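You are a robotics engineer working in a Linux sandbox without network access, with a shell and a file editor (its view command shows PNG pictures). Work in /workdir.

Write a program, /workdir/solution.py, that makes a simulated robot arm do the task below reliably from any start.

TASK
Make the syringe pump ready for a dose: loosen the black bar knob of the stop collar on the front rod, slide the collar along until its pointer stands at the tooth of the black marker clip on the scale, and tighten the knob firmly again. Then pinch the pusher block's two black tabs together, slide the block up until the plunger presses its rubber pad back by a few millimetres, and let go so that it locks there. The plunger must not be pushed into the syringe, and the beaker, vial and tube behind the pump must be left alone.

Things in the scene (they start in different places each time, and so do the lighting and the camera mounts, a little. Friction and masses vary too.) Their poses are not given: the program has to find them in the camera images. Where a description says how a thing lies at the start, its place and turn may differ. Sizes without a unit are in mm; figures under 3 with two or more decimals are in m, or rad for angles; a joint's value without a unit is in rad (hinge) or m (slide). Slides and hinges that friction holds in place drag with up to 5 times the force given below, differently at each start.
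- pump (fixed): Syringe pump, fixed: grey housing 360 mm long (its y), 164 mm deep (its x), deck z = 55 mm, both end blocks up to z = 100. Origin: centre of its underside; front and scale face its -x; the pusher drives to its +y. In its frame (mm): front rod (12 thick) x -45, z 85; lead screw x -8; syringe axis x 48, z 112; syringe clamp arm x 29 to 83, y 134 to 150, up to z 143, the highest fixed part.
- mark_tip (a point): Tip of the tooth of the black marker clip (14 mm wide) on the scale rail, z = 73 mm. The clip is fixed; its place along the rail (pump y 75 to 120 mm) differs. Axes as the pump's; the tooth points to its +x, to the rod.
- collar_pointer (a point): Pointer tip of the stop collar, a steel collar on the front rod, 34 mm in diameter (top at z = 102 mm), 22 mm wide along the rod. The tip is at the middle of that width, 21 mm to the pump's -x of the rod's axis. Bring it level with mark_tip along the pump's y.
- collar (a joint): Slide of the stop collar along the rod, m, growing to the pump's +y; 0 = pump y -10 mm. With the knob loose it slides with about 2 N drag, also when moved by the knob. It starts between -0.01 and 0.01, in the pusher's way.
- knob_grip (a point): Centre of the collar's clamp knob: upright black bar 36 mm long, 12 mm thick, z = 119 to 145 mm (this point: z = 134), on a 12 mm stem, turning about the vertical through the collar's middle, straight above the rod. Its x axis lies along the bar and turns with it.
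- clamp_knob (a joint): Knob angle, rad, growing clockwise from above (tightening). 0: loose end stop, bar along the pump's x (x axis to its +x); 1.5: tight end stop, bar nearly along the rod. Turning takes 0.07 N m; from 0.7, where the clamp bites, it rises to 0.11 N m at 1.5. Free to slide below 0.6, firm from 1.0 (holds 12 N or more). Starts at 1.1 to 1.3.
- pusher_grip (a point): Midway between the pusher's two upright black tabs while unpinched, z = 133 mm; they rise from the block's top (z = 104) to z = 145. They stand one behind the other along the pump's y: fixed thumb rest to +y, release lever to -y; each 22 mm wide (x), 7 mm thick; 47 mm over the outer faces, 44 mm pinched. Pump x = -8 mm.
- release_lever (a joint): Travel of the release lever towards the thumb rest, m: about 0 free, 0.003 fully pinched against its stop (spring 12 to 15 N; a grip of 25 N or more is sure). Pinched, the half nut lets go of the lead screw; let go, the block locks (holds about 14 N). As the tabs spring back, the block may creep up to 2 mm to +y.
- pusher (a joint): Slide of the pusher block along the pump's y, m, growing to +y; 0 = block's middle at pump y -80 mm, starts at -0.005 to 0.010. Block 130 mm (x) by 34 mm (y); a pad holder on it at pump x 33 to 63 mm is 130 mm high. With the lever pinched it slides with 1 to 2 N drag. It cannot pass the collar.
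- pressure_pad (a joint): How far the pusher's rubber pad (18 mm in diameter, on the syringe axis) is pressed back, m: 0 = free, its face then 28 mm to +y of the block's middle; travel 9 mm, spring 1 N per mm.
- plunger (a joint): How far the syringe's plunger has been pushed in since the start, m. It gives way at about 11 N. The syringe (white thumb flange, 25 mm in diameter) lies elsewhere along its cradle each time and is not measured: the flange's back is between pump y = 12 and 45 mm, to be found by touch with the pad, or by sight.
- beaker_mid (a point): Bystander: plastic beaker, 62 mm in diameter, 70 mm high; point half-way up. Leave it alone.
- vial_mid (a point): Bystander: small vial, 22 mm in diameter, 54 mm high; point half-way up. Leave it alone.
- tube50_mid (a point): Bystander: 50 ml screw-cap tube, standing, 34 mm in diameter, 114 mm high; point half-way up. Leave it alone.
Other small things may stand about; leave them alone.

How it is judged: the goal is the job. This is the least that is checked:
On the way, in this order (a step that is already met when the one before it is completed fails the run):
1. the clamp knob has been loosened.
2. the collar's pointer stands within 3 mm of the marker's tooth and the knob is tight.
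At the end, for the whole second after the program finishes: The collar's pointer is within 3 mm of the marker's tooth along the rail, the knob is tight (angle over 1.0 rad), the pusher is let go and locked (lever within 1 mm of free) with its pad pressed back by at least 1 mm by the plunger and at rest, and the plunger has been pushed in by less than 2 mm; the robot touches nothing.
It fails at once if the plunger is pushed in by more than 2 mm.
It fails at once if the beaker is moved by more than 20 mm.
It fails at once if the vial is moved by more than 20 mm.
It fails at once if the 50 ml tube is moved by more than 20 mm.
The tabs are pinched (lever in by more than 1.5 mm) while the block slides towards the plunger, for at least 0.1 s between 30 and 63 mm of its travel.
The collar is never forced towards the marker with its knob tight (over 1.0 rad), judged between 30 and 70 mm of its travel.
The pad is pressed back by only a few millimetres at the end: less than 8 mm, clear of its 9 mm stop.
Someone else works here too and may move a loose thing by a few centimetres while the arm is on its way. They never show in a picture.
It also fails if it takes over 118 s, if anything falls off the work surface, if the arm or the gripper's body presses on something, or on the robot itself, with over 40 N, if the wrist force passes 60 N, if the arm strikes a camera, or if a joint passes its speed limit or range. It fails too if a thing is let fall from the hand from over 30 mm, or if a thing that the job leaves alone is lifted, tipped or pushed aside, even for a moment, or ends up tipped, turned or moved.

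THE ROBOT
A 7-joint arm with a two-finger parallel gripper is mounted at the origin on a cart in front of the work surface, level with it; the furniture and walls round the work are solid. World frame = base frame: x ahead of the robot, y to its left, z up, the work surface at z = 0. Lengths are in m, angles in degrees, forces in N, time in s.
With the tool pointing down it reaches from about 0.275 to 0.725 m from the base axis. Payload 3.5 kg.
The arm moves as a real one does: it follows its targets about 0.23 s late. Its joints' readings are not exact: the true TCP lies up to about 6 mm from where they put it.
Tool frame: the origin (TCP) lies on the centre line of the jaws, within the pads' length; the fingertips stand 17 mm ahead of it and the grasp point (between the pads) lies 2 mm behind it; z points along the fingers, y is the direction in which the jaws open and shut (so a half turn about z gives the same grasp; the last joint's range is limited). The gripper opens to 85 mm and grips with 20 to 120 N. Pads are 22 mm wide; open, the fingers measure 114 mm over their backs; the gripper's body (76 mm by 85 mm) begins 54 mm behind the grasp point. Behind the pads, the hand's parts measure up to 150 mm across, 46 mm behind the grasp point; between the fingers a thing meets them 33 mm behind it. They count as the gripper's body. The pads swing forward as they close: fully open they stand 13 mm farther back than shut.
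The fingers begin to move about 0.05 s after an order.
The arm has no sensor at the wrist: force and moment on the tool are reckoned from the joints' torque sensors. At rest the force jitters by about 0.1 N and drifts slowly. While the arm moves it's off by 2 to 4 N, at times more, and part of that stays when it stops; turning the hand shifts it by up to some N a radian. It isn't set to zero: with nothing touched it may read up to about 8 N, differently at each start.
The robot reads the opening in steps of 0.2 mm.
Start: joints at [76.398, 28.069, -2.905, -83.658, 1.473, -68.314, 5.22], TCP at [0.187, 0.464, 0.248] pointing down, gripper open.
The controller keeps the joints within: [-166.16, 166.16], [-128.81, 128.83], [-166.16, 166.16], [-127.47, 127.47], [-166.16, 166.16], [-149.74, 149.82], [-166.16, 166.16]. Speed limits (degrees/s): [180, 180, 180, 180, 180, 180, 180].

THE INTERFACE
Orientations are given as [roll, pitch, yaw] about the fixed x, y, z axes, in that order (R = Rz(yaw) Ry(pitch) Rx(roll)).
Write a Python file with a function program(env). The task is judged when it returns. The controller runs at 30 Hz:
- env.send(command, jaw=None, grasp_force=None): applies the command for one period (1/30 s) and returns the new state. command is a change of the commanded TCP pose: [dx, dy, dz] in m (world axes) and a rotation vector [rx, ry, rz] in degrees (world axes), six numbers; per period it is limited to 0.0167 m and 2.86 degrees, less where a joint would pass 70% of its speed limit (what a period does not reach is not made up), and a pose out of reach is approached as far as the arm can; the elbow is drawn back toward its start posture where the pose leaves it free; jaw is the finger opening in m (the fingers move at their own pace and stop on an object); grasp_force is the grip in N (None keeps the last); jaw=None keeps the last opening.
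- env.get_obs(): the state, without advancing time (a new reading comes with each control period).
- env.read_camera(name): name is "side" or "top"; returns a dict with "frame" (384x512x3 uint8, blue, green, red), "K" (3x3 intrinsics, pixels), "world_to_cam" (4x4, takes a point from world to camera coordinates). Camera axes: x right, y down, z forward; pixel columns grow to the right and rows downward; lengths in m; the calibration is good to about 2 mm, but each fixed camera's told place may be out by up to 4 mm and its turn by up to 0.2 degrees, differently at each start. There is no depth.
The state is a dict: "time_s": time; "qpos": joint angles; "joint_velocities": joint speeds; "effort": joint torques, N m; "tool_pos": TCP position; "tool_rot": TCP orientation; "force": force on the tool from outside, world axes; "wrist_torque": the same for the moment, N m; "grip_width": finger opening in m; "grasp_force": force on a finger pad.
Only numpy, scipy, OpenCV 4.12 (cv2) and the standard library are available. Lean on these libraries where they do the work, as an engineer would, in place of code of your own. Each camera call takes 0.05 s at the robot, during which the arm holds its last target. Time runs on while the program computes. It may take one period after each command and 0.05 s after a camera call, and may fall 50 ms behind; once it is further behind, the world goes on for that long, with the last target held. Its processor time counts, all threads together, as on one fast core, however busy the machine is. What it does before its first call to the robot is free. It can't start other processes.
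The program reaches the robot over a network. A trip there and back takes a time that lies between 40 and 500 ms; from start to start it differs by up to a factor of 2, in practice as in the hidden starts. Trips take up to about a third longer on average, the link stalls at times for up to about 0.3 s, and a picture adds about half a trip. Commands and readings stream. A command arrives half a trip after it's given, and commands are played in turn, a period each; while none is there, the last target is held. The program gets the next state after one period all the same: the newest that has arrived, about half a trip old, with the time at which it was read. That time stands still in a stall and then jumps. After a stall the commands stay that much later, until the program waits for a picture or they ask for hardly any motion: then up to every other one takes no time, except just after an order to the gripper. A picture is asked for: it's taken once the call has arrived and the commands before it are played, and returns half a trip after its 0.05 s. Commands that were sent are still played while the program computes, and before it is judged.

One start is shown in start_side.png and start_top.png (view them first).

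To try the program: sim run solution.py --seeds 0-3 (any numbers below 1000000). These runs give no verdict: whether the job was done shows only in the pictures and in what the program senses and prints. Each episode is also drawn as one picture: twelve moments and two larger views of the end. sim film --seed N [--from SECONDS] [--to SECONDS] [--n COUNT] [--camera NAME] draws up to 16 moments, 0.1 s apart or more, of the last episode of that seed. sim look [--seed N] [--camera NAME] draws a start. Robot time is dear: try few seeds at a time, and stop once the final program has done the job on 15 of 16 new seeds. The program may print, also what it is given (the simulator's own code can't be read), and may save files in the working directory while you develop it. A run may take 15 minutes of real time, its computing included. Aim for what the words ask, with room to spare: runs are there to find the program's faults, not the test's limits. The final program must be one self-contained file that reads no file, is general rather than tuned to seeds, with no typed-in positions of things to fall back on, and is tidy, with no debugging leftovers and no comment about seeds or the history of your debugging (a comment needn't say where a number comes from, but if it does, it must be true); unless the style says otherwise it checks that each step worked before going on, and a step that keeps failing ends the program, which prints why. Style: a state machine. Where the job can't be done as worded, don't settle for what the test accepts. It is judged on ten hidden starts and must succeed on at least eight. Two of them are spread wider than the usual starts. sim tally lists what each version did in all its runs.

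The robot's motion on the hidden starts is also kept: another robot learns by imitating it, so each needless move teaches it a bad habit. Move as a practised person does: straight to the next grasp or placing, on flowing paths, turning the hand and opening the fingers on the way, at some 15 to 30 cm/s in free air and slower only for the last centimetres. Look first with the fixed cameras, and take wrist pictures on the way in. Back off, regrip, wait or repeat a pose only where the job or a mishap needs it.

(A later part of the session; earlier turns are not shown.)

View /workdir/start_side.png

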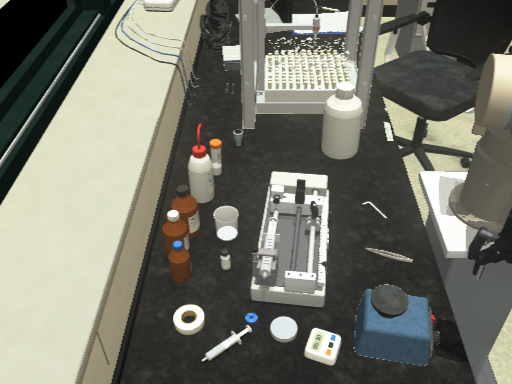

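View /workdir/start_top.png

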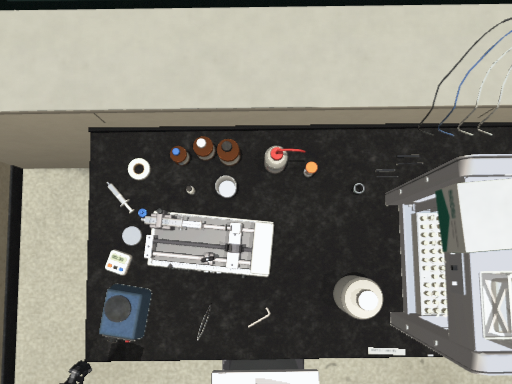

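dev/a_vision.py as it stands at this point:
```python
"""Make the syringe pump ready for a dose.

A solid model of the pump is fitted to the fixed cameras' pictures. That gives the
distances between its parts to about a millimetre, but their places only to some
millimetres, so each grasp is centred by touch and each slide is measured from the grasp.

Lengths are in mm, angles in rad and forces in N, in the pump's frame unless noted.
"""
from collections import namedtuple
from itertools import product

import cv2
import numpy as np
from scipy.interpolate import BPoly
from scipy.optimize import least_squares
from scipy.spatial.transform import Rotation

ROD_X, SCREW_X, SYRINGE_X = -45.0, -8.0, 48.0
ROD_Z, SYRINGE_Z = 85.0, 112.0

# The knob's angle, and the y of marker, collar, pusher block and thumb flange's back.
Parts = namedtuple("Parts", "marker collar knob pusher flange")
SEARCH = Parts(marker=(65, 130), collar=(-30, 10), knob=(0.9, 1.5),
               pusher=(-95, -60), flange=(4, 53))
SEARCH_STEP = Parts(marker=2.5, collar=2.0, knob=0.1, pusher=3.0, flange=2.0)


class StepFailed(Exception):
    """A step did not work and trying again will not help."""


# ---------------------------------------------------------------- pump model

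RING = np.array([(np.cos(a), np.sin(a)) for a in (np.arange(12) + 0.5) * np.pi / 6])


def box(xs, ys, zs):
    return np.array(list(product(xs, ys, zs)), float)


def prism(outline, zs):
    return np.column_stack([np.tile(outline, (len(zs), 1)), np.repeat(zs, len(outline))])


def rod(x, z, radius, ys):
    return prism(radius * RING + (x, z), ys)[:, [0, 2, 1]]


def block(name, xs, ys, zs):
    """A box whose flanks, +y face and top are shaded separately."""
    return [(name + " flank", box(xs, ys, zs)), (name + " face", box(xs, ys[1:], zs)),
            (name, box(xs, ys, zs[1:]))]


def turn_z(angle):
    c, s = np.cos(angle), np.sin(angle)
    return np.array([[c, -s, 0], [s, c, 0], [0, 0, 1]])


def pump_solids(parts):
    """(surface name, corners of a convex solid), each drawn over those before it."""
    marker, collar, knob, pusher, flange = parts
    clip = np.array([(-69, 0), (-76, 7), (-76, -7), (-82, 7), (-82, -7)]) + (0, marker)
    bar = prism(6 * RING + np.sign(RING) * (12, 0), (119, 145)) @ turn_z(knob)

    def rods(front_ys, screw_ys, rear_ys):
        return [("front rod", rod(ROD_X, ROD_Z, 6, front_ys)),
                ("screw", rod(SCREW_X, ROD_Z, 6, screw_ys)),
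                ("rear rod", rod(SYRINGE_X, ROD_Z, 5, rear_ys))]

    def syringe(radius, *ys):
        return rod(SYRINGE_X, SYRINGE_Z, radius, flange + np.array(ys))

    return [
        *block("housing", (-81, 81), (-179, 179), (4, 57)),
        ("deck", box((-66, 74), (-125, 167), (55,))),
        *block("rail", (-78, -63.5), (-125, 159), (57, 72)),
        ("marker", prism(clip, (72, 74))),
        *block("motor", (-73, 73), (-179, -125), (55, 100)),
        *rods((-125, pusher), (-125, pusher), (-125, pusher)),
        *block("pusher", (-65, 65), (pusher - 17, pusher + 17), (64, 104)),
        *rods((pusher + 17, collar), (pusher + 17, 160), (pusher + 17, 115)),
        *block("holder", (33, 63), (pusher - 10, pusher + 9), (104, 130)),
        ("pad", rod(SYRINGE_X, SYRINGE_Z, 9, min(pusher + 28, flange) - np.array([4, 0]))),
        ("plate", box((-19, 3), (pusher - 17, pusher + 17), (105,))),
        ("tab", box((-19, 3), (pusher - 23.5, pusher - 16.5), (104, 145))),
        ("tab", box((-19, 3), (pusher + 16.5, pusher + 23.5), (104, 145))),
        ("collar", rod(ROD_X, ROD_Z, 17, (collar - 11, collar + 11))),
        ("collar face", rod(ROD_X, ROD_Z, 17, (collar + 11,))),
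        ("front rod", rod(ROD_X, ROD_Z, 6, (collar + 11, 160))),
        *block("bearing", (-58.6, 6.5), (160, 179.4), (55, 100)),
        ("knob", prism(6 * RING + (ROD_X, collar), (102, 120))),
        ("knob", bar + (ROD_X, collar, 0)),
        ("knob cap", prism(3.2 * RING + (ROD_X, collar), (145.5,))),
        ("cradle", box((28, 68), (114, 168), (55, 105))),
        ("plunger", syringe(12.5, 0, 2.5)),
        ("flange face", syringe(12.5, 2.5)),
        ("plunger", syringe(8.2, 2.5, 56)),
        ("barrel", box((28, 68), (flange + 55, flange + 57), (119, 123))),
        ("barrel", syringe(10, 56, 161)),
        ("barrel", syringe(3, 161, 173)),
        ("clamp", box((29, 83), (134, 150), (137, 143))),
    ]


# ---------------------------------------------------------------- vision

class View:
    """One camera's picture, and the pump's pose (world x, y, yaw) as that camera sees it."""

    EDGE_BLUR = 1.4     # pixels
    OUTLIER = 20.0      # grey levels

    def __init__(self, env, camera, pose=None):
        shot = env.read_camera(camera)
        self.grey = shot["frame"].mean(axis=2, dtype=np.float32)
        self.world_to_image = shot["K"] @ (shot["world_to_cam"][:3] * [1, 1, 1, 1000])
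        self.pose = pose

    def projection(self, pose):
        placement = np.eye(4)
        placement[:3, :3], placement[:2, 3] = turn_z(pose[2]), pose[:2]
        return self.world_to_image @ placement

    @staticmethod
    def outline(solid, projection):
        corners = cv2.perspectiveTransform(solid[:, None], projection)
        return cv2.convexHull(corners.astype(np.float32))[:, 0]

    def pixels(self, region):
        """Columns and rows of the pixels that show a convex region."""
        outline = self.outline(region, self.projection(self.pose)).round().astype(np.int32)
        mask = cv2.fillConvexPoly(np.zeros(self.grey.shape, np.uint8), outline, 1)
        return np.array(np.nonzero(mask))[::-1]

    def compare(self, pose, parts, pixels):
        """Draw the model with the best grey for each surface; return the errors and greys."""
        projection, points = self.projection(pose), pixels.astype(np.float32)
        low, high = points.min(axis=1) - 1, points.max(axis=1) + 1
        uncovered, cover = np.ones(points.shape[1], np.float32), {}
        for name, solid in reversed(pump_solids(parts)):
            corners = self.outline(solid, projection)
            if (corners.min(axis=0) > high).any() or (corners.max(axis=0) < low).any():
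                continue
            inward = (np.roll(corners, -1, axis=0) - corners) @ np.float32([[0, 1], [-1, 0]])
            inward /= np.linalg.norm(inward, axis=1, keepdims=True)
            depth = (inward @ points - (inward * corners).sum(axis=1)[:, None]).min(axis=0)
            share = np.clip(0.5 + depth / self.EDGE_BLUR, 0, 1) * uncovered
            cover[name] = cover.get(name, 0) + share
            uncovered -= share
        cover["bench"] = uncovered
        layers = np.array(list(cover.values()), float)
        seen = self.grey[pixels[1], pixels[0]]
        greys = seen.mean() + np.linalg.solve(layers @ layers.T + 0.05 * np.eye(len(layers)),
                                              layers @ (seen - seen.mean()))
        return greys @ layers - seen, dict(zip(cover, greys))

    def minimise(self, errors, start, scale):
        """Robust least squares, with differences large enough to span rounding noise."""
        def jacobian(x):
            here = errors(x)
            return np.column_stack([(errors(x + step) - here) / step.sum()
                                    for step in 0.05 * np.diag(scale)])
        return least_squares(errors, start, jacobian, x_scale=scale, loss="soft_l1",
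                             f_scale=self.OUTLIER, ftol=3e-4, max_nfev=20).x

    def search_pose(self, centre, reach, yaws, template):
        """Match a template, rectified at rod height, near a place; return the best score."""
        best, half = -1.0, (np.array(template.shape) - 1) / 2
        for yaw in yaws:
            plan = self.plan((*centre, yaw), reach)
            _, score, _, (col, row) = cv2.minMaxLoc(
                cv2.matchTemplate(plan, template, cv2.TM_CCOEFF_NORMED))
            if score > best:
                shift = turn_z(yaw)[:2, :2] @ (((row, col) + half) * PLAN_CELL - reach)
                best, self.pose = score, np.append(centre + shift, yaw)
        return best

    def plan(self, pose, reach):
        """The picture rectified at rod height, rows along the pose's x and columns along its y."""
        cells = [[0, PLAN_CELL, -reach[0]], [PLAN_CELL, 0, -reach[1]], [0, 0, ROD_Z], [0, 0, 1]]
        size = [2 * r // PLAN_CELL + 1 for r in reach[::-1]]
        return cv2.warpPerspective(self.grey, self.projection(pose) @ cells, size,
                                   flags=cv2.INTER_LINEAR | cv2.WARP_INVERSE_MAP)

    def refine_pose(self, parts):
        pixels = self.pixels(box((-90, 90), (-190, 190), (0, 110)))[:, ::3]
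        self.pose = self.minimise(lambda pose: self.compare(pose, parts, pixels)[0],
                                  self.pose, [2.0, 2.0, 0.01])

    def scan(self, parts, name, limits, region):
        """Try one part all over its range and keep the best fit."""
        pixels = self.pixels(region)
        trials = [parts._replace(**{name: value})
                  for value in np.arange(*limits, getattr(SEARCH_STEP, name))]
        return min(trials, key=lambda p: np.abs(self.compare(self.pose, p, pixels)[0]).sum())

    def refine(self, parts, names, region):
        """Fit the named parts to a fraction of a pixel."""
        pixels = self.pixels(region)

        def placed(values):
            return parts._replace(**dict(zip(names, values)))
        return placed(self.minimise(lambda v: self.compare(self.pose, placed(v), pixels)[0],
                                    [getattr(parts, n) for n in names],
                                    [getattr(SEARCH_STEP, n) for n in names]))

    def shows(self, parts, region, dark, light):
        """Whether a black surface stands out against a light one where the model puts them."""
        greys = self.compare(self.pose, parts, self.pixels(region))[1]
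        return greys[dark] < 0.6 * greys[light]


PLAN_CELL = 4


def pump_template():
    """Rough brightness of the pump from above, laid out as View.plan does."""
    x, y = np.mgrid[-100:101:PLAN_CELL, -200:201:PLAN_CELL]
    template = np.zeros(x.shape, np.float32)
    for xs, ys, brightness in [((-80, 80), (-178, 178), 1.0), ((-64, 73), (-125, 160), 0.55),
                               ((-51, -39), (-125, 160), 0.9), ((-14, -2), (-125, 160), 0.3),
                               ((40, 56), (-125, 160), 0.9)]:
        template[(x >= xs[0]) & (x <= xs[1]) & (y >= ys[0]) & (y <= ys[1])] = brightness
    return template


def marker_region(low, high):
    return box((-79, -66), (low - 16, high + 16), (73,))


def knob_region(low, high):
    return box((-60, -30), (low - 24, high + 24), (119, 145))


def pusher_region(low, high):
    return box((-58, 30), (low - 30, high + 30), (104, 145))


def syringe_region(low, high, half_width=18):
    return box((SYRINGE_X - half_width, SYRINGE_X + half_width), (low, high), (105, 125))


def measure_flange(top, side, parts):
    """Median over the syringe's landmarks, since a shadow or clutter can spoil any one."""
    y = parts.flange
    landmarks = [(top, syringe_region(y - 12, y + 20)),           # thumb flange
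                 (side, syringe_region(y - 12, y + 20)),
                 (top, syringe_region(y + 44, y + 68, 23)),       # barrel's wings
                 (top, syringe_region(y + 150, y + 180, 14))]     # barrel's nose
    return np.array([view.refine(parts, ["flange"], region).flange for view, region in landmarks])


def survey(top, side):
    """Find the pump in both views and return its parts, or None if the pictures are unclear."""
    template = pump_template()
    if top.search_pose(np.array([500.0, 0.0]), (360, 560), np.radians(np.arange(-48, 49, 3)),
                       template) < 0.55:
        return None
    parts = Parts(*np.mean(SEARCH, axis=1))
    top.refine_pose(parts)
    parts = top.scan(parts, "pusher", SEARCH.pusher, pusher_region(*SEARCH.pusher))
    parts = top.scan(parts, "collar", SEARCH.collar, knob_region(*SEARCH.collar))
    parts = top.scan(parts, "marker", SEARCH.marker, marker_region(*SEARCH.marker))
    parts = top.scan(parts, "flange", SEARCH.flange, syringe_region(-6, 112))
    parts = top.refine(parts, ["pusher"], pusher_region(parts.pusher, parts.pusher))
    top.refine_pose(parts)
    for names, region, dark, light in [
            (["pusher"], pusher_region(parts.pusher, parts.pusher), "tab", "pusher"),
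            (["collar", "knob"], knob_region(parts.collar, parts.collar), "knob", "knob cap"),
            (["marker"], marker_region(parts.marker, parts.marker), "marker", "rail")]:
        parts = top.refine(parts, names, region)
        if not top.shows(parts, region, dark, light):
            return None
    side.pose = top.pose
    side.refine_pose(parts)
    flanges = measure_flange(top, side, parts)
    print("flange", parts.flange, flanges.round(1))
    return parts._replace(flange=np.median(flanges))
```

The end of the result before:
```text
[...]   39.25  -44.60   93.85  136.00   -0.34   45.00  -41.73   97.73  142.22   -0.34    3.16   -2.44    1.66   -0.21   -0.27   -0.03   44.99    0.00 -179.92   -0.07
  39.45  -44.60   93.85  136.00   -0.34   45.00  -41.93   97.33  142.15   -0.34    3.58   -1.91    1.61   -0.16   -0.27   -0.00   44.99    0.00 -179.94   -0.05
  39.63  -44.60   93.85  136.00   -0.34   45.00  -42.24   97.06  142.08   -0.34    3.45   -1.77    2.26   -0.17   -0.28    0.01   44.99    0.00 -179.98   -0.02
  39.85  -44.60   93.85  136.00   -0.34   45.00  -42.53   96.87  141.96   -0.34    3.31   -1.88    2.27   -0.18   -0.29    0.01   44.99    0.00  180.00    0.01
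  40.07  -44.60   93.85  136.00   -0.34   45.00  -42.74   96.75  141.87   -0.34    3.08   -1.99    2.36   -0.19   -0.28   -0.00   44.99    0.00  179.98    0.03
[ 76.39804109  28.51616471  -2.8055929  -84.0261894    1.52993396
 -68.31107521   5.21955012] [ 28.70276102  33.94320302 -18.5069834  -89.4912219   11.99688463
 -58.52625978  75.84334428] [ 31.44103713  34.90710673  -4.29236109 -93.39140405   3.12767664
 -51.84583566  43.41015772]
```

```bash
cd /workdir; sed -i '/^from scipy.interpolate/d;/^from scipy.spatial/d' dev/a_vision.py
python3 - <<'E'
s=open('dev/a_vision.py').read()
s=s.replace('''class StepFailed(Exception):
    """A step did not work and trying again will not help."""
''','''class StepFailed(Exception):
    """A step did not work; `retry` is the state to go on from, if there is one."""

    def __init__(self, reason, retry=None):
        super().__init__(reason)
        self.retry = retry
''').replace("from collections import namedtuple","from collections import Counter, deque, namedtuple")
s=s.replace('''    flanges = measure_flange(top, side, parts)
    print("flange", parts.flange, flanges.round(1))
    return parts._replace(flange=np.median(flanges))''','''    return parts._replace(flange=np.median(flange_estimates(top, side, parts)))''')
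s=s.replace("def measure_flange","def flange_estimates").replace("Median over the syringe's landmarks, since","One estimate per landmark of the syringe, since")
s=s.replace("return np.array([view.refine(parts, [\"flange\"], region).flange for view, region in landmarks])","return [view.refine(parts, [\"flange\"], region).flange for view, region in landmarks]")
open('dev/a_vision.py','w').write(s)
E
cat > dev/b_motion.py <<'E'


# ---------------------------------------------------------------- arm

class Arm:
    """Moves the downward-pointing hand; a pose is (x, y, z, yaw) in the pump's frame."""

    RATE = 30
    FIRST_TARGET = (186.7, 463.8, 248.2)    # world; the arm's first readings sag below it
    SPEED, TURN_SPEED = 300.0, 1.4          # peaks, mm/s and rad/s
    LONGEST_DELAY = 1.0                     # s from a command to the reading of its effect
    BUMP_FORCE = 25.0
    PLAY = 0.25                             # position error that is not taken for a push

    def __init__(self, env, pump_pose):
        self.env = env
        self.origin, self.heading = np.append(pump_pose[:2], 0), pump_pose[2]
        self.axes = turn_z(self.heading)
        self.trail = deque(maxlen=6)
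        self.time = None
        self.read(env.get_obs())
        self.target = np.append((self.FIRST_TARGET - self.origin) @ self.axes, self.pose[3])
        self.jaw, self.grip = self.width, LIGHT_GRIP

    def read(self, state):
        position = (1000 * state["tool_pos"] - self.origin) @ self.axes
        self.pose = np.append(position, np.radians(state["tool_rot"][2]) - self.heading)
        self.force = state["force"] @ self.axes
        self.width, self.pad_force = 1000 * state["grip_width"], state["grasp_force"]
        if state["time_s"] != self.time:
            self.time = state["time_s"]
            self.trail.append(position)

    def step(self, change=(0, 0, 0, 0), yielding=False):
        """One period. A yielding hand follows where the thing it holds pulls it sideways."""
        change = np.array(change, float)
        if yielding:
            pull = (self.pose - self.target)[:2]
            change[:2] += 0.3 * (pull - np.clip(pull, -self.PLAY, self.PLAY))
        self.target = self.target + change
        command = [*(self.axes @ change[:3] / 1000), 0, 0, np.degrees(change[3])]
        self.read(self.env.send(command, self.jaw / 1000, self.grip))

    def move(self, *legs, blend=0.3, yielding=False, guarded=False):
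        """Flow through legs of (pose, least duration), each begun before the last has ended.

        A guarded move stops on a bump and returns False.
        """
        timed, previous, start = [], self.target, 0.0
        for pose, least in legs:
            change = pose - previous
            duration = max(least, np.pi / 2 * np.linalg.norm(change[:3]) / self.SPEED,
                           np.pi / 2 * abs(change[3]) / self.TURN_SPEED)
            timed.append((change, start, duration))
            previous, start = pose, start + duration - blend
        times = np.arange(np.ceil((start + blend) * self.RATE) + 1) / self.RATE
        path = sum(np.outer(np.sin(np.pi / 2 * np.clip((times - start) / duration, 0, 1)) ** 2,
                            change) for change, start, duration in timed)
        force_before = self.force
        for change in np.diff(path, axis=0):
            self.step(change, yielding)
            if guarded and np.linalg.norm(self.force - force_before) > self.BUMP_FORCE:
                return False
        return True

    def hold(self, seconds):
        for _ in range(round(seconds * self.RATE)):
            self.step()

    def wait_for(self, condition, timeout=2.0, yielding=False):
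        for _ in range(round(timeout * self.RATE)):
            if condition():
                return True
            self.step(yielding=yielding)
        return condition()

    def is_still(self):
        return np.ptp(self.trail, axis=0).max() < 0.15

    def has_arrived(self):
        return (abs(self.pose - self.target) < (0.8, 0.8, 4.0, 0.02)).all()

    def ease_jaws(self, width, speed, yielding=False):
        """Work the fingers at a set speed; return the (opening, hand's y) read on the way."""
        readings = []
        while self.jaw != width:
            self.jaw = np.clip(width, self.jaw - speed / self.RATE, self.jaw + speed / self.RATE)
            self.step(yielding=yielding)
            readings.append((self.width, self.pose[1]))
        return readings

    def holds(self, width, tolerance):
        return self.pad_force > 0.6 * self.grip and abs(self.width - width) < tolerance

    def trim_y(self, y, tolerance=0.5):
        """Make up the little by which drag holds the compliant arm back after a slide."""
        for _ in range(3):
            self.wait_for(lambda: self.is_still() or abs(y - self.pose[1]) < tolerance / 2)
            error = y - self.pose[1]
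            if not tolerance < abs(error) < 5:
                break
            self.move((self.target + (0, error, 0, 0), 0.3))
            self.wait_for(lambda: abs(y - self.pose[1]) < tolerance, self.LONGEST_DELAY)
        return y - self.pose[1]


# ---------------------------------------------------------------- the job

GRASP_Z, TRAVEL_Z = 136.0, 192.0
LIGHT_GRIP, FIRM_GRIP = 20.0, 45.0
BAR_WIDTH, BAR_OPENING = 12.0, 40.0
KNOB_LOOSE, KNOB_TIGHT = 0.38, 1.33
TABS_FREE, TABS_PINCHED, TABS_OPENING = 47.0, 44.0, 62.0
PINCH_SHIFT = (TABS_FREE - TABS_PINCHED) / 2    # block's middle to the pinched tabs' middle
PAD_REACH = 28.0                                # block's middle to the free pad's face
PAD_PRESS = 3.7                                 # leaves room for the creep on letting go
PAD_ACCEPTED = (1.8, 7.2)
POINTER_ACCEPTED = 2.2
TRIES = 3


def at_height(pose, z):
    return np.array([pose[0], pose[1], z, pose[3]])


def bar_direction(hand_yaw):
    return np.array([np.cos(hand_yaw), np.sin(hand_yaw)])


class Job:
    """State machine: each state does and checks one step, and returns the next state."""

    def __init__(self, env):
        self.env = env
        self.arm = None
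        self.parts = None               # where the pump's parts are believed to be
        self.pump_poses = {}            # by camera
        self.offset = np.zeros(2)       # place by the arm's readings minus place by sight
        self.gripped_at = None          # hand's pose on closing on the knob
        self.off_centre = 0.0           # from the knob's axis to the hand, along the bar

    def run(self):
        state, failures = self.look, Counter()
        while state:
            try:
                state = state()
            except StepFailed as failure:
                failures[state.__name__] += 1
                if failure.retry is None or failures[state.__name__] >= TRIES:
                    print(f"Gave up in {state.__name__}: {failure}.")
                    self.withdraw()
                    return
                print(f"Trying again after {state.__name__}: {failure}.")
                state = failure.retry
        print("The pump is ready.")

    # States

    def look(self):
        top, side = View(self.env, "top"), View(self.env, "side")
        self.parts = survey(top, side)
        if self.parts is None:
            raise StepFailed("the pump and its parts were not found", self.look)
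        self.pump_poses = {"top": top.pose, "side": side.pose}
        self.arm = Arm(self.env, top.pose + (0.5, 0.35, 0.3) * (side.pose - top.pose))
        return self.reach_knob

    def reach_knob(self):
        self.reach(ROD_X, self.parts.collar, -self.parts.knob, BAR_OPENING)
        return self.grip_knob

    def grip_knob(self):
        arm = self.arm
        arm.grip = LIGHT_GRIP
        arm.ease_jaws(BAR_WIDTH - 4, speed=24, yielding=True)
        if not arm.wait_for(lambda: arm.holds(BAR_WIDTH, 1.5), 3.0, yielding=True):
            self.offset = arm.pose[:2] - (ROD_X, self.parts.collar)
            raise StepFailed(f"the jaws closed to {arm.width:.1f} mm", self.reach_knob)
        self.gripped_at = arm.pose
        arm.jaw, arm.grip = 0.0, FIRM_GRIP
        return self.loosen_knob

    def loosen_knob(self):
        arm = self.arm
        arm.move((np.append(arm.target[:3], -KNOB_LOOSE), 1.4), yielding=True)
        self.confirm_knob(KNOB_LOOSE, yielding=True)
        # The rod fixes the knob's x, so the hand's swing in x tells how far off centre it grips.
        before, after = bar_direction(self.gripped_at[3]), bar_direction(arm.pose[3])
        self.off_centre = (arm.pose[0] - self.gripped_at[0]) / (after[0] - before[0])
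        self.offset = self.gripped_at[:2] - self.off_centre * before - (ROD_X, self.parts.collar)
        return self.slide_collar

    def slide_collar(self):
        goal = self.hand_at_marker(KNOB_LOOSE)
        if not self.arm.move((goal, 1.3), guarded=True):
            raise StepFailed("the collar jammed")
        error = self.arm.trim_y(goal[1])
        if abs(error) > 1.2:
            raise StepFailed(f"the collar stopped {error:.1f} mm short of the marker")
        return self.tighten_knob

    def tighten_knob(self):
        self.arm.move((self.hand_at_marker(KNOB_TIGHT), 1.3))
        self.confirm_knob(KNOB_TIGHT)
        axis = self.arm.pose[:2] - self.off_centre * bar_direction(self.arm.pose[3]) - self.offset
        self.parts = self.parts._replace(collar=axis[1], knob=KNOB_TIGHT)
        self.confirm_pointer(self.grip_knob)
        return self.reach_tabs

    def reach_tabs(self):
        self.reach(SCREW_X, self.parts.pusher + PINCH_SHIFT, 0.0, TABS_OPENING)
        return self.inspect_collar

    def inspect_collar(self):
        """With the hand at the tabs, the top camera has the knob in view again."""
        view = View(self.env, "top", self.pump_poses["top"])
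        near = (self.parts.collar - 8, self.parts.collar + 9)
        seen = view.scan(self.parts, "collar", near, knob_region(*near))
        region = knob_region(seen.collar, seen.collar)
        seen = view.refine(seen, ["collar", "knob"], region)
        if view.shows(seen, region, "knob", "knob cap"):
            self.parts = self.parts._replace(collar=seen.collar)
            self.confirm_pointer(self.reach_knob)
        else:
            print("The knob is hidden; the collar's place is confirmed by touch only.")
        return self.pinch_tabs

    def pinch_tabs(self):
        arm = self.arm
        arm.grip = FIRM_GRIP
        arm.ease_jaws(TABS_PINCHED - 6, speed=24)
        if not arm.wait_for(lambda: arm.holds(TABS_PINCHED, 1.5)):
            raise StepFailed(f"the jaws closed to {arm.width:.1f} mm", self.reach_tabs)
        return self.slide_pusher

    def slide_pusher(self):
        arm = self.arm
        pusher = self.parts.flange - PAD_REACH + PAD_PRESS
        goal = self.hand_at(SCREW_X, pusher + PINCH_SHIFT, 0.0)
        slow_stretch = np.clip(goal[1] - arm.target[1], 0, 12)
        if not arm.move((goal - (0, slow_stretch, 0, 0), 1.0), (goal, 1.1), blend=0.5,
                        guarded=True):
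            raise StepFailed("the pusher jammed")
        error = arm.trim_y(goal[1])
        self.parts = self.parts._replace(pusher=pusher - error)
        if abs(error) > 1.5 or not arm.holds(TABS_PINCHED, 1.5):
            raise StepFailed(f"the pusher slipped or stuck, {error:.1f} mm short", self.reach_tabs)
        return self.release_tabs

    def release_tabs(self):
        self.arm.jaw = TABS_PINCHED - 1
        self.arm.ease_jaws(TABS_FREE + 2, speed=15)
        self.withdraw()
        return self.inspect_pad

    def inspect_pad(self):
        view = View(self.env, "side", self.pump_poses["side"])
        if not self.arm.wait_for(self.arm.has_arrived) or self.arm.pad_force > 1:
            raise StepFailed("the hand did not come clear of the tabs")
        region = pusher_region(self.parts.pusher, self.parts.pusher)
        self.parts = view.refine(self.parts, ["pusher"], region)
        press = self.parts.pusher + PAD_REACH - self.parts.flange
        if not PAD_ACCEPTED[0] < press < PAD_ACCEPTED[1]:
            raise StepFailed(f"the pad is pressed back by {press:.1f} mm", self.reach_tabs)
        print(f"Pointer {self.parts.collar - self.parts.marker:+.1f} mm from the marker, "
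              f"pad pressed back by {press:.1f} mm.")
        return None

    # Moves and checks that the states share

    def hand_at(self, x, y, yaw):
        return np.array([*(self.offset + (x, y)), GRASP_Z, yaw])

    def hand_at_marker(self, knob):
        """The pose in which the hand holds the knob at this angle, the collar at the marker."""
        x, y = self.off_centre * bar_direction(-knob) + (ROD_X, self.parts.marker)
        return self.hand_at(x, y, -knob)

    def let_go(self, opening):
        """Open the fingers; return the leg that lifts them out of the pump, if they are in it."""
        self.arm.jaw = opening
        if self.arm.pad_force > 1:
            self.arm.hold(0.1)
        if self.arm.target[2] > TRAVEL_Z - 1:
            return []
        return [(at_height(self.arm.target, TRAVEL_Z), 0.65)]

    def reach(self, x, y, yaw, opening):
        """Go over the pump's parts and down to a grasp, in one arc."""
        grasp = self.hand_at(x, y, yaw)
        legs = self.let_go(opening) + [(at_height(grasp, TRAVEL_Z), 0.6), (grasp, 0.8)]
        if not (self.arm.move(*legs, guarded=True) and self.arm.wait_for(self.arm.has_arrived)):
            raise StepFailed("the hand was blocked on its way")

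    def withdraw(self):
        if self.arm:
            self.arm.move(*self.let_go(max(BAR_OPENING, min(self.arm.width + 18, TABS_OPENING))))

    def confirm_knob(self, angle, yielding=False):
        """A bar that still lies flat between the pads has turned as far as the hand."""
        arm = self.arm
        if not arm.wait_for(lambda: abs(arm.pose[3] + angle) < 0.06, yielding=yielding):
            raise StepFailed(f"the knob stuck at {-arm.pose[3]:.2f} rad")
        if not arm.holds(BAR_WIDTH, 2.0):
            raise StepFailed("the knob slipped in the jaws")

    def confirm_pointer(self, retry):
        error = self.parts.collar - self.parts.marker
        if abs(error) > POINTER_ACCEPTED:
            raise StepFailed(f"the pointer is {error:+.1f} mm from the marker", retry)


def program(env):
    cv2.setNumThreads(1)
    Job(env).run()
E
cat > dev/c_log.py <<'E'

import pickle, functools
def program(env):
    cv2.setNumThreads(1)
    log=[];pics=[];ev=[]
    class Env:
        def get_obs(s): return env.get_obs()
        def read_camera(s,n): c=env.read_camera(n);pics.append((n,c));return c
        def send(s,*a):
            r=job.arm;log.append(np.r_[r.time,r.target,r.jaw,r.pose,r.force,r.width,r.pad_force]);return env.send(*a)
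    job=Job(Env())
    def wrap(f):
        @functools.wraps(f)
        def g():
            i=len(log)
            try: return f()
            finally: ev.append((f.__name__,i,len(log),tuple(job.parts or ()),job.offset.copy(),job.off_centre))
        return g
    for n in 'look reach_knob grip_knob loosen_knob slide_collar tighten_knob reach_tabs inspect_collar pinch_tabs slide_pusher release_tabs inspect_pad'.split(): setattr(job,n,wrap(getattr(job,n)))
    job.run()
    name='data/run_%d.pkl'%pics[0][1]['frame'].sum()
    pickle.dump((np.array(log),pics,ev,job.pump_poses),open(name,'wb'))
    print(name,job.pump_poses['top'].round(2),np.round(ev[0][3],2),'off',job.offset.round(1),'e',round(job.off_centre,1))
    print(' '.join('%s:%.1f'%(e[0][:9],(e[2]-e[1])/30) for e in ev))
E
cat > dev/mk.sh <<'E'
cat dev/a_vision.py dev/b_motion.py > solution.py; cat solution.py dev/c_log.py > dev/logged.py
E
sh dev/mk.sh; sim run dev/logged.py --seeds 0-2
```

```text
seed 0: ran (27.18 s, 0.58 s of it while the program computed)
  peaks (forces smoothed over 0.04 s; joint_speed as a share of its limit): {'wrist_N': 15.75, 'joint_speed': 0.51}
  printed:
    Pointer +0.2 mm from the marker, pad pressed back by 6.6 mm.
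    The pump is ready.
    data/run_78057072.pkl [ 5.8826e+02 -4.1240e+01 -2.2000e-01] [115.44  -3.24   1.29 -84.1   42.21] off [ 3.4 -4.6] e -5.5
    look:0.0 reach_kno:4.3 grip_knob:1.7 loosen_kn:1.9 slide_col:2.2 tighten_k:1.9 reach_tab:3.1 inspect_c:0.0 pinch_tab:1.4 slide_pus:4.4 release_t:1.2 inspect_p:0.0
seed 1: ran (24.58 s, 0.58 s of it while the program computed)
  peaks (forces smoothed over 0.04 s; joint_speed as a share of its limit): {'wrist_N': 23.05, 'joint_speed': 0.49}
  printed:
    The knob is hidden; the collar's place is confirmed by touch only.
    Pointer +0.2 mm from the marker, pad pressed back by 4.9 mm.
    The pump is ready.
    data/run_74141991.pkl [5.2712e+02 3.7750e+01 2.0000e-01] [ 93.66 -13.46   1.14 -73.22  12.36] off [ 3.6 -5.9] e -6.9
    look:0.0 reach_kno:3.8 grip_knob:1.6 loosen_kn:1.7 slide_col:3.0 tighten_k:1.7 reach_tab:2.9 inspect_c:0.0 pinch_tab:1.2 slide_pus:3.5 release_t:1.2 inspect_p:0.0
seed 2: stopped at 46.63 s: the program stopped with an error, or used up its computing time (46.63 s, 0.56 s of it while the program computed)
  peaks (forces smoothed over 0.04 s; joint_speed as a share of its limit): {'wrist_N': 33.21, 'joint_speed': 0.51}
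  printed:
    Traceback (most recent call last):
      File "/workdir/dev/logged.py", line 425, in run
        state = state()
      File "/workdir/dev/logged.py", line 610, in g
        try: return f()
                    ~^^
      File "/workdir/dev/logged.py", line 543, in inspect_pad
        raise StepFailed(f"the pad is pressed back by {press:.1f} mm", self.reach_tabs)
    program.StepFailed: the pad is pressed back by 9.7 mm
    
    During handling of the above exception, another exception occurred:
    
    Traceback (most recent call last):
      File "/workdir/dev/logged.py", line 614, in program
        job.run()
        ~~~~~~~^^
      File "/workdir/dev/logged.py", line 430, in run
        self.withdraw()
        ~~~~~~~~~~~~~^^
      File "/workdir/dev/logged.py", line 576, in withdraw
        self.arm.move(*self.let_go(max(BAR_OPENING, min(self.arm.width + 18, TABS_OPENING))))
        ~~~~~~~~~~~~~^^^^^^^^^^^^^^^^^^^^^^^^^^^^^^^^^^^^^^^^^^^^^^^^^^^^^^^^^^^^^^^^^^^^^^^^
      File "/workdir/dev/logged.py", line 339, in move
        for change in np.diff(path, axis=0):
                      ~~~~~~~^^^^^^^^^^^^^^
    ValueError: diff requires input that is at least one dimensional
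    The knob is hidden; the collar's place is confirmed by touch only.
    Trying again after inspect_pad: the pad is pressed back by 9.9 mm.
    The knob is hidden; the collar's place is confirmed by touch only.
    Trying again after inspect_pad: the pad is pressed back by 9.8 mm.
    The knob is hidden; the collar's place is confirmed by touch only.
    Gave up in inspect_pad: the pad is pressed back by 9.7 mm.
seed 0 drawn, picture: /workdir/pics/film_12_0.png
seed 1 drawn, picture: /workdir/pics/film_12_1.png
seed 2 drawn, picture: /workdir/pics/film_12_2.png
3 run
```

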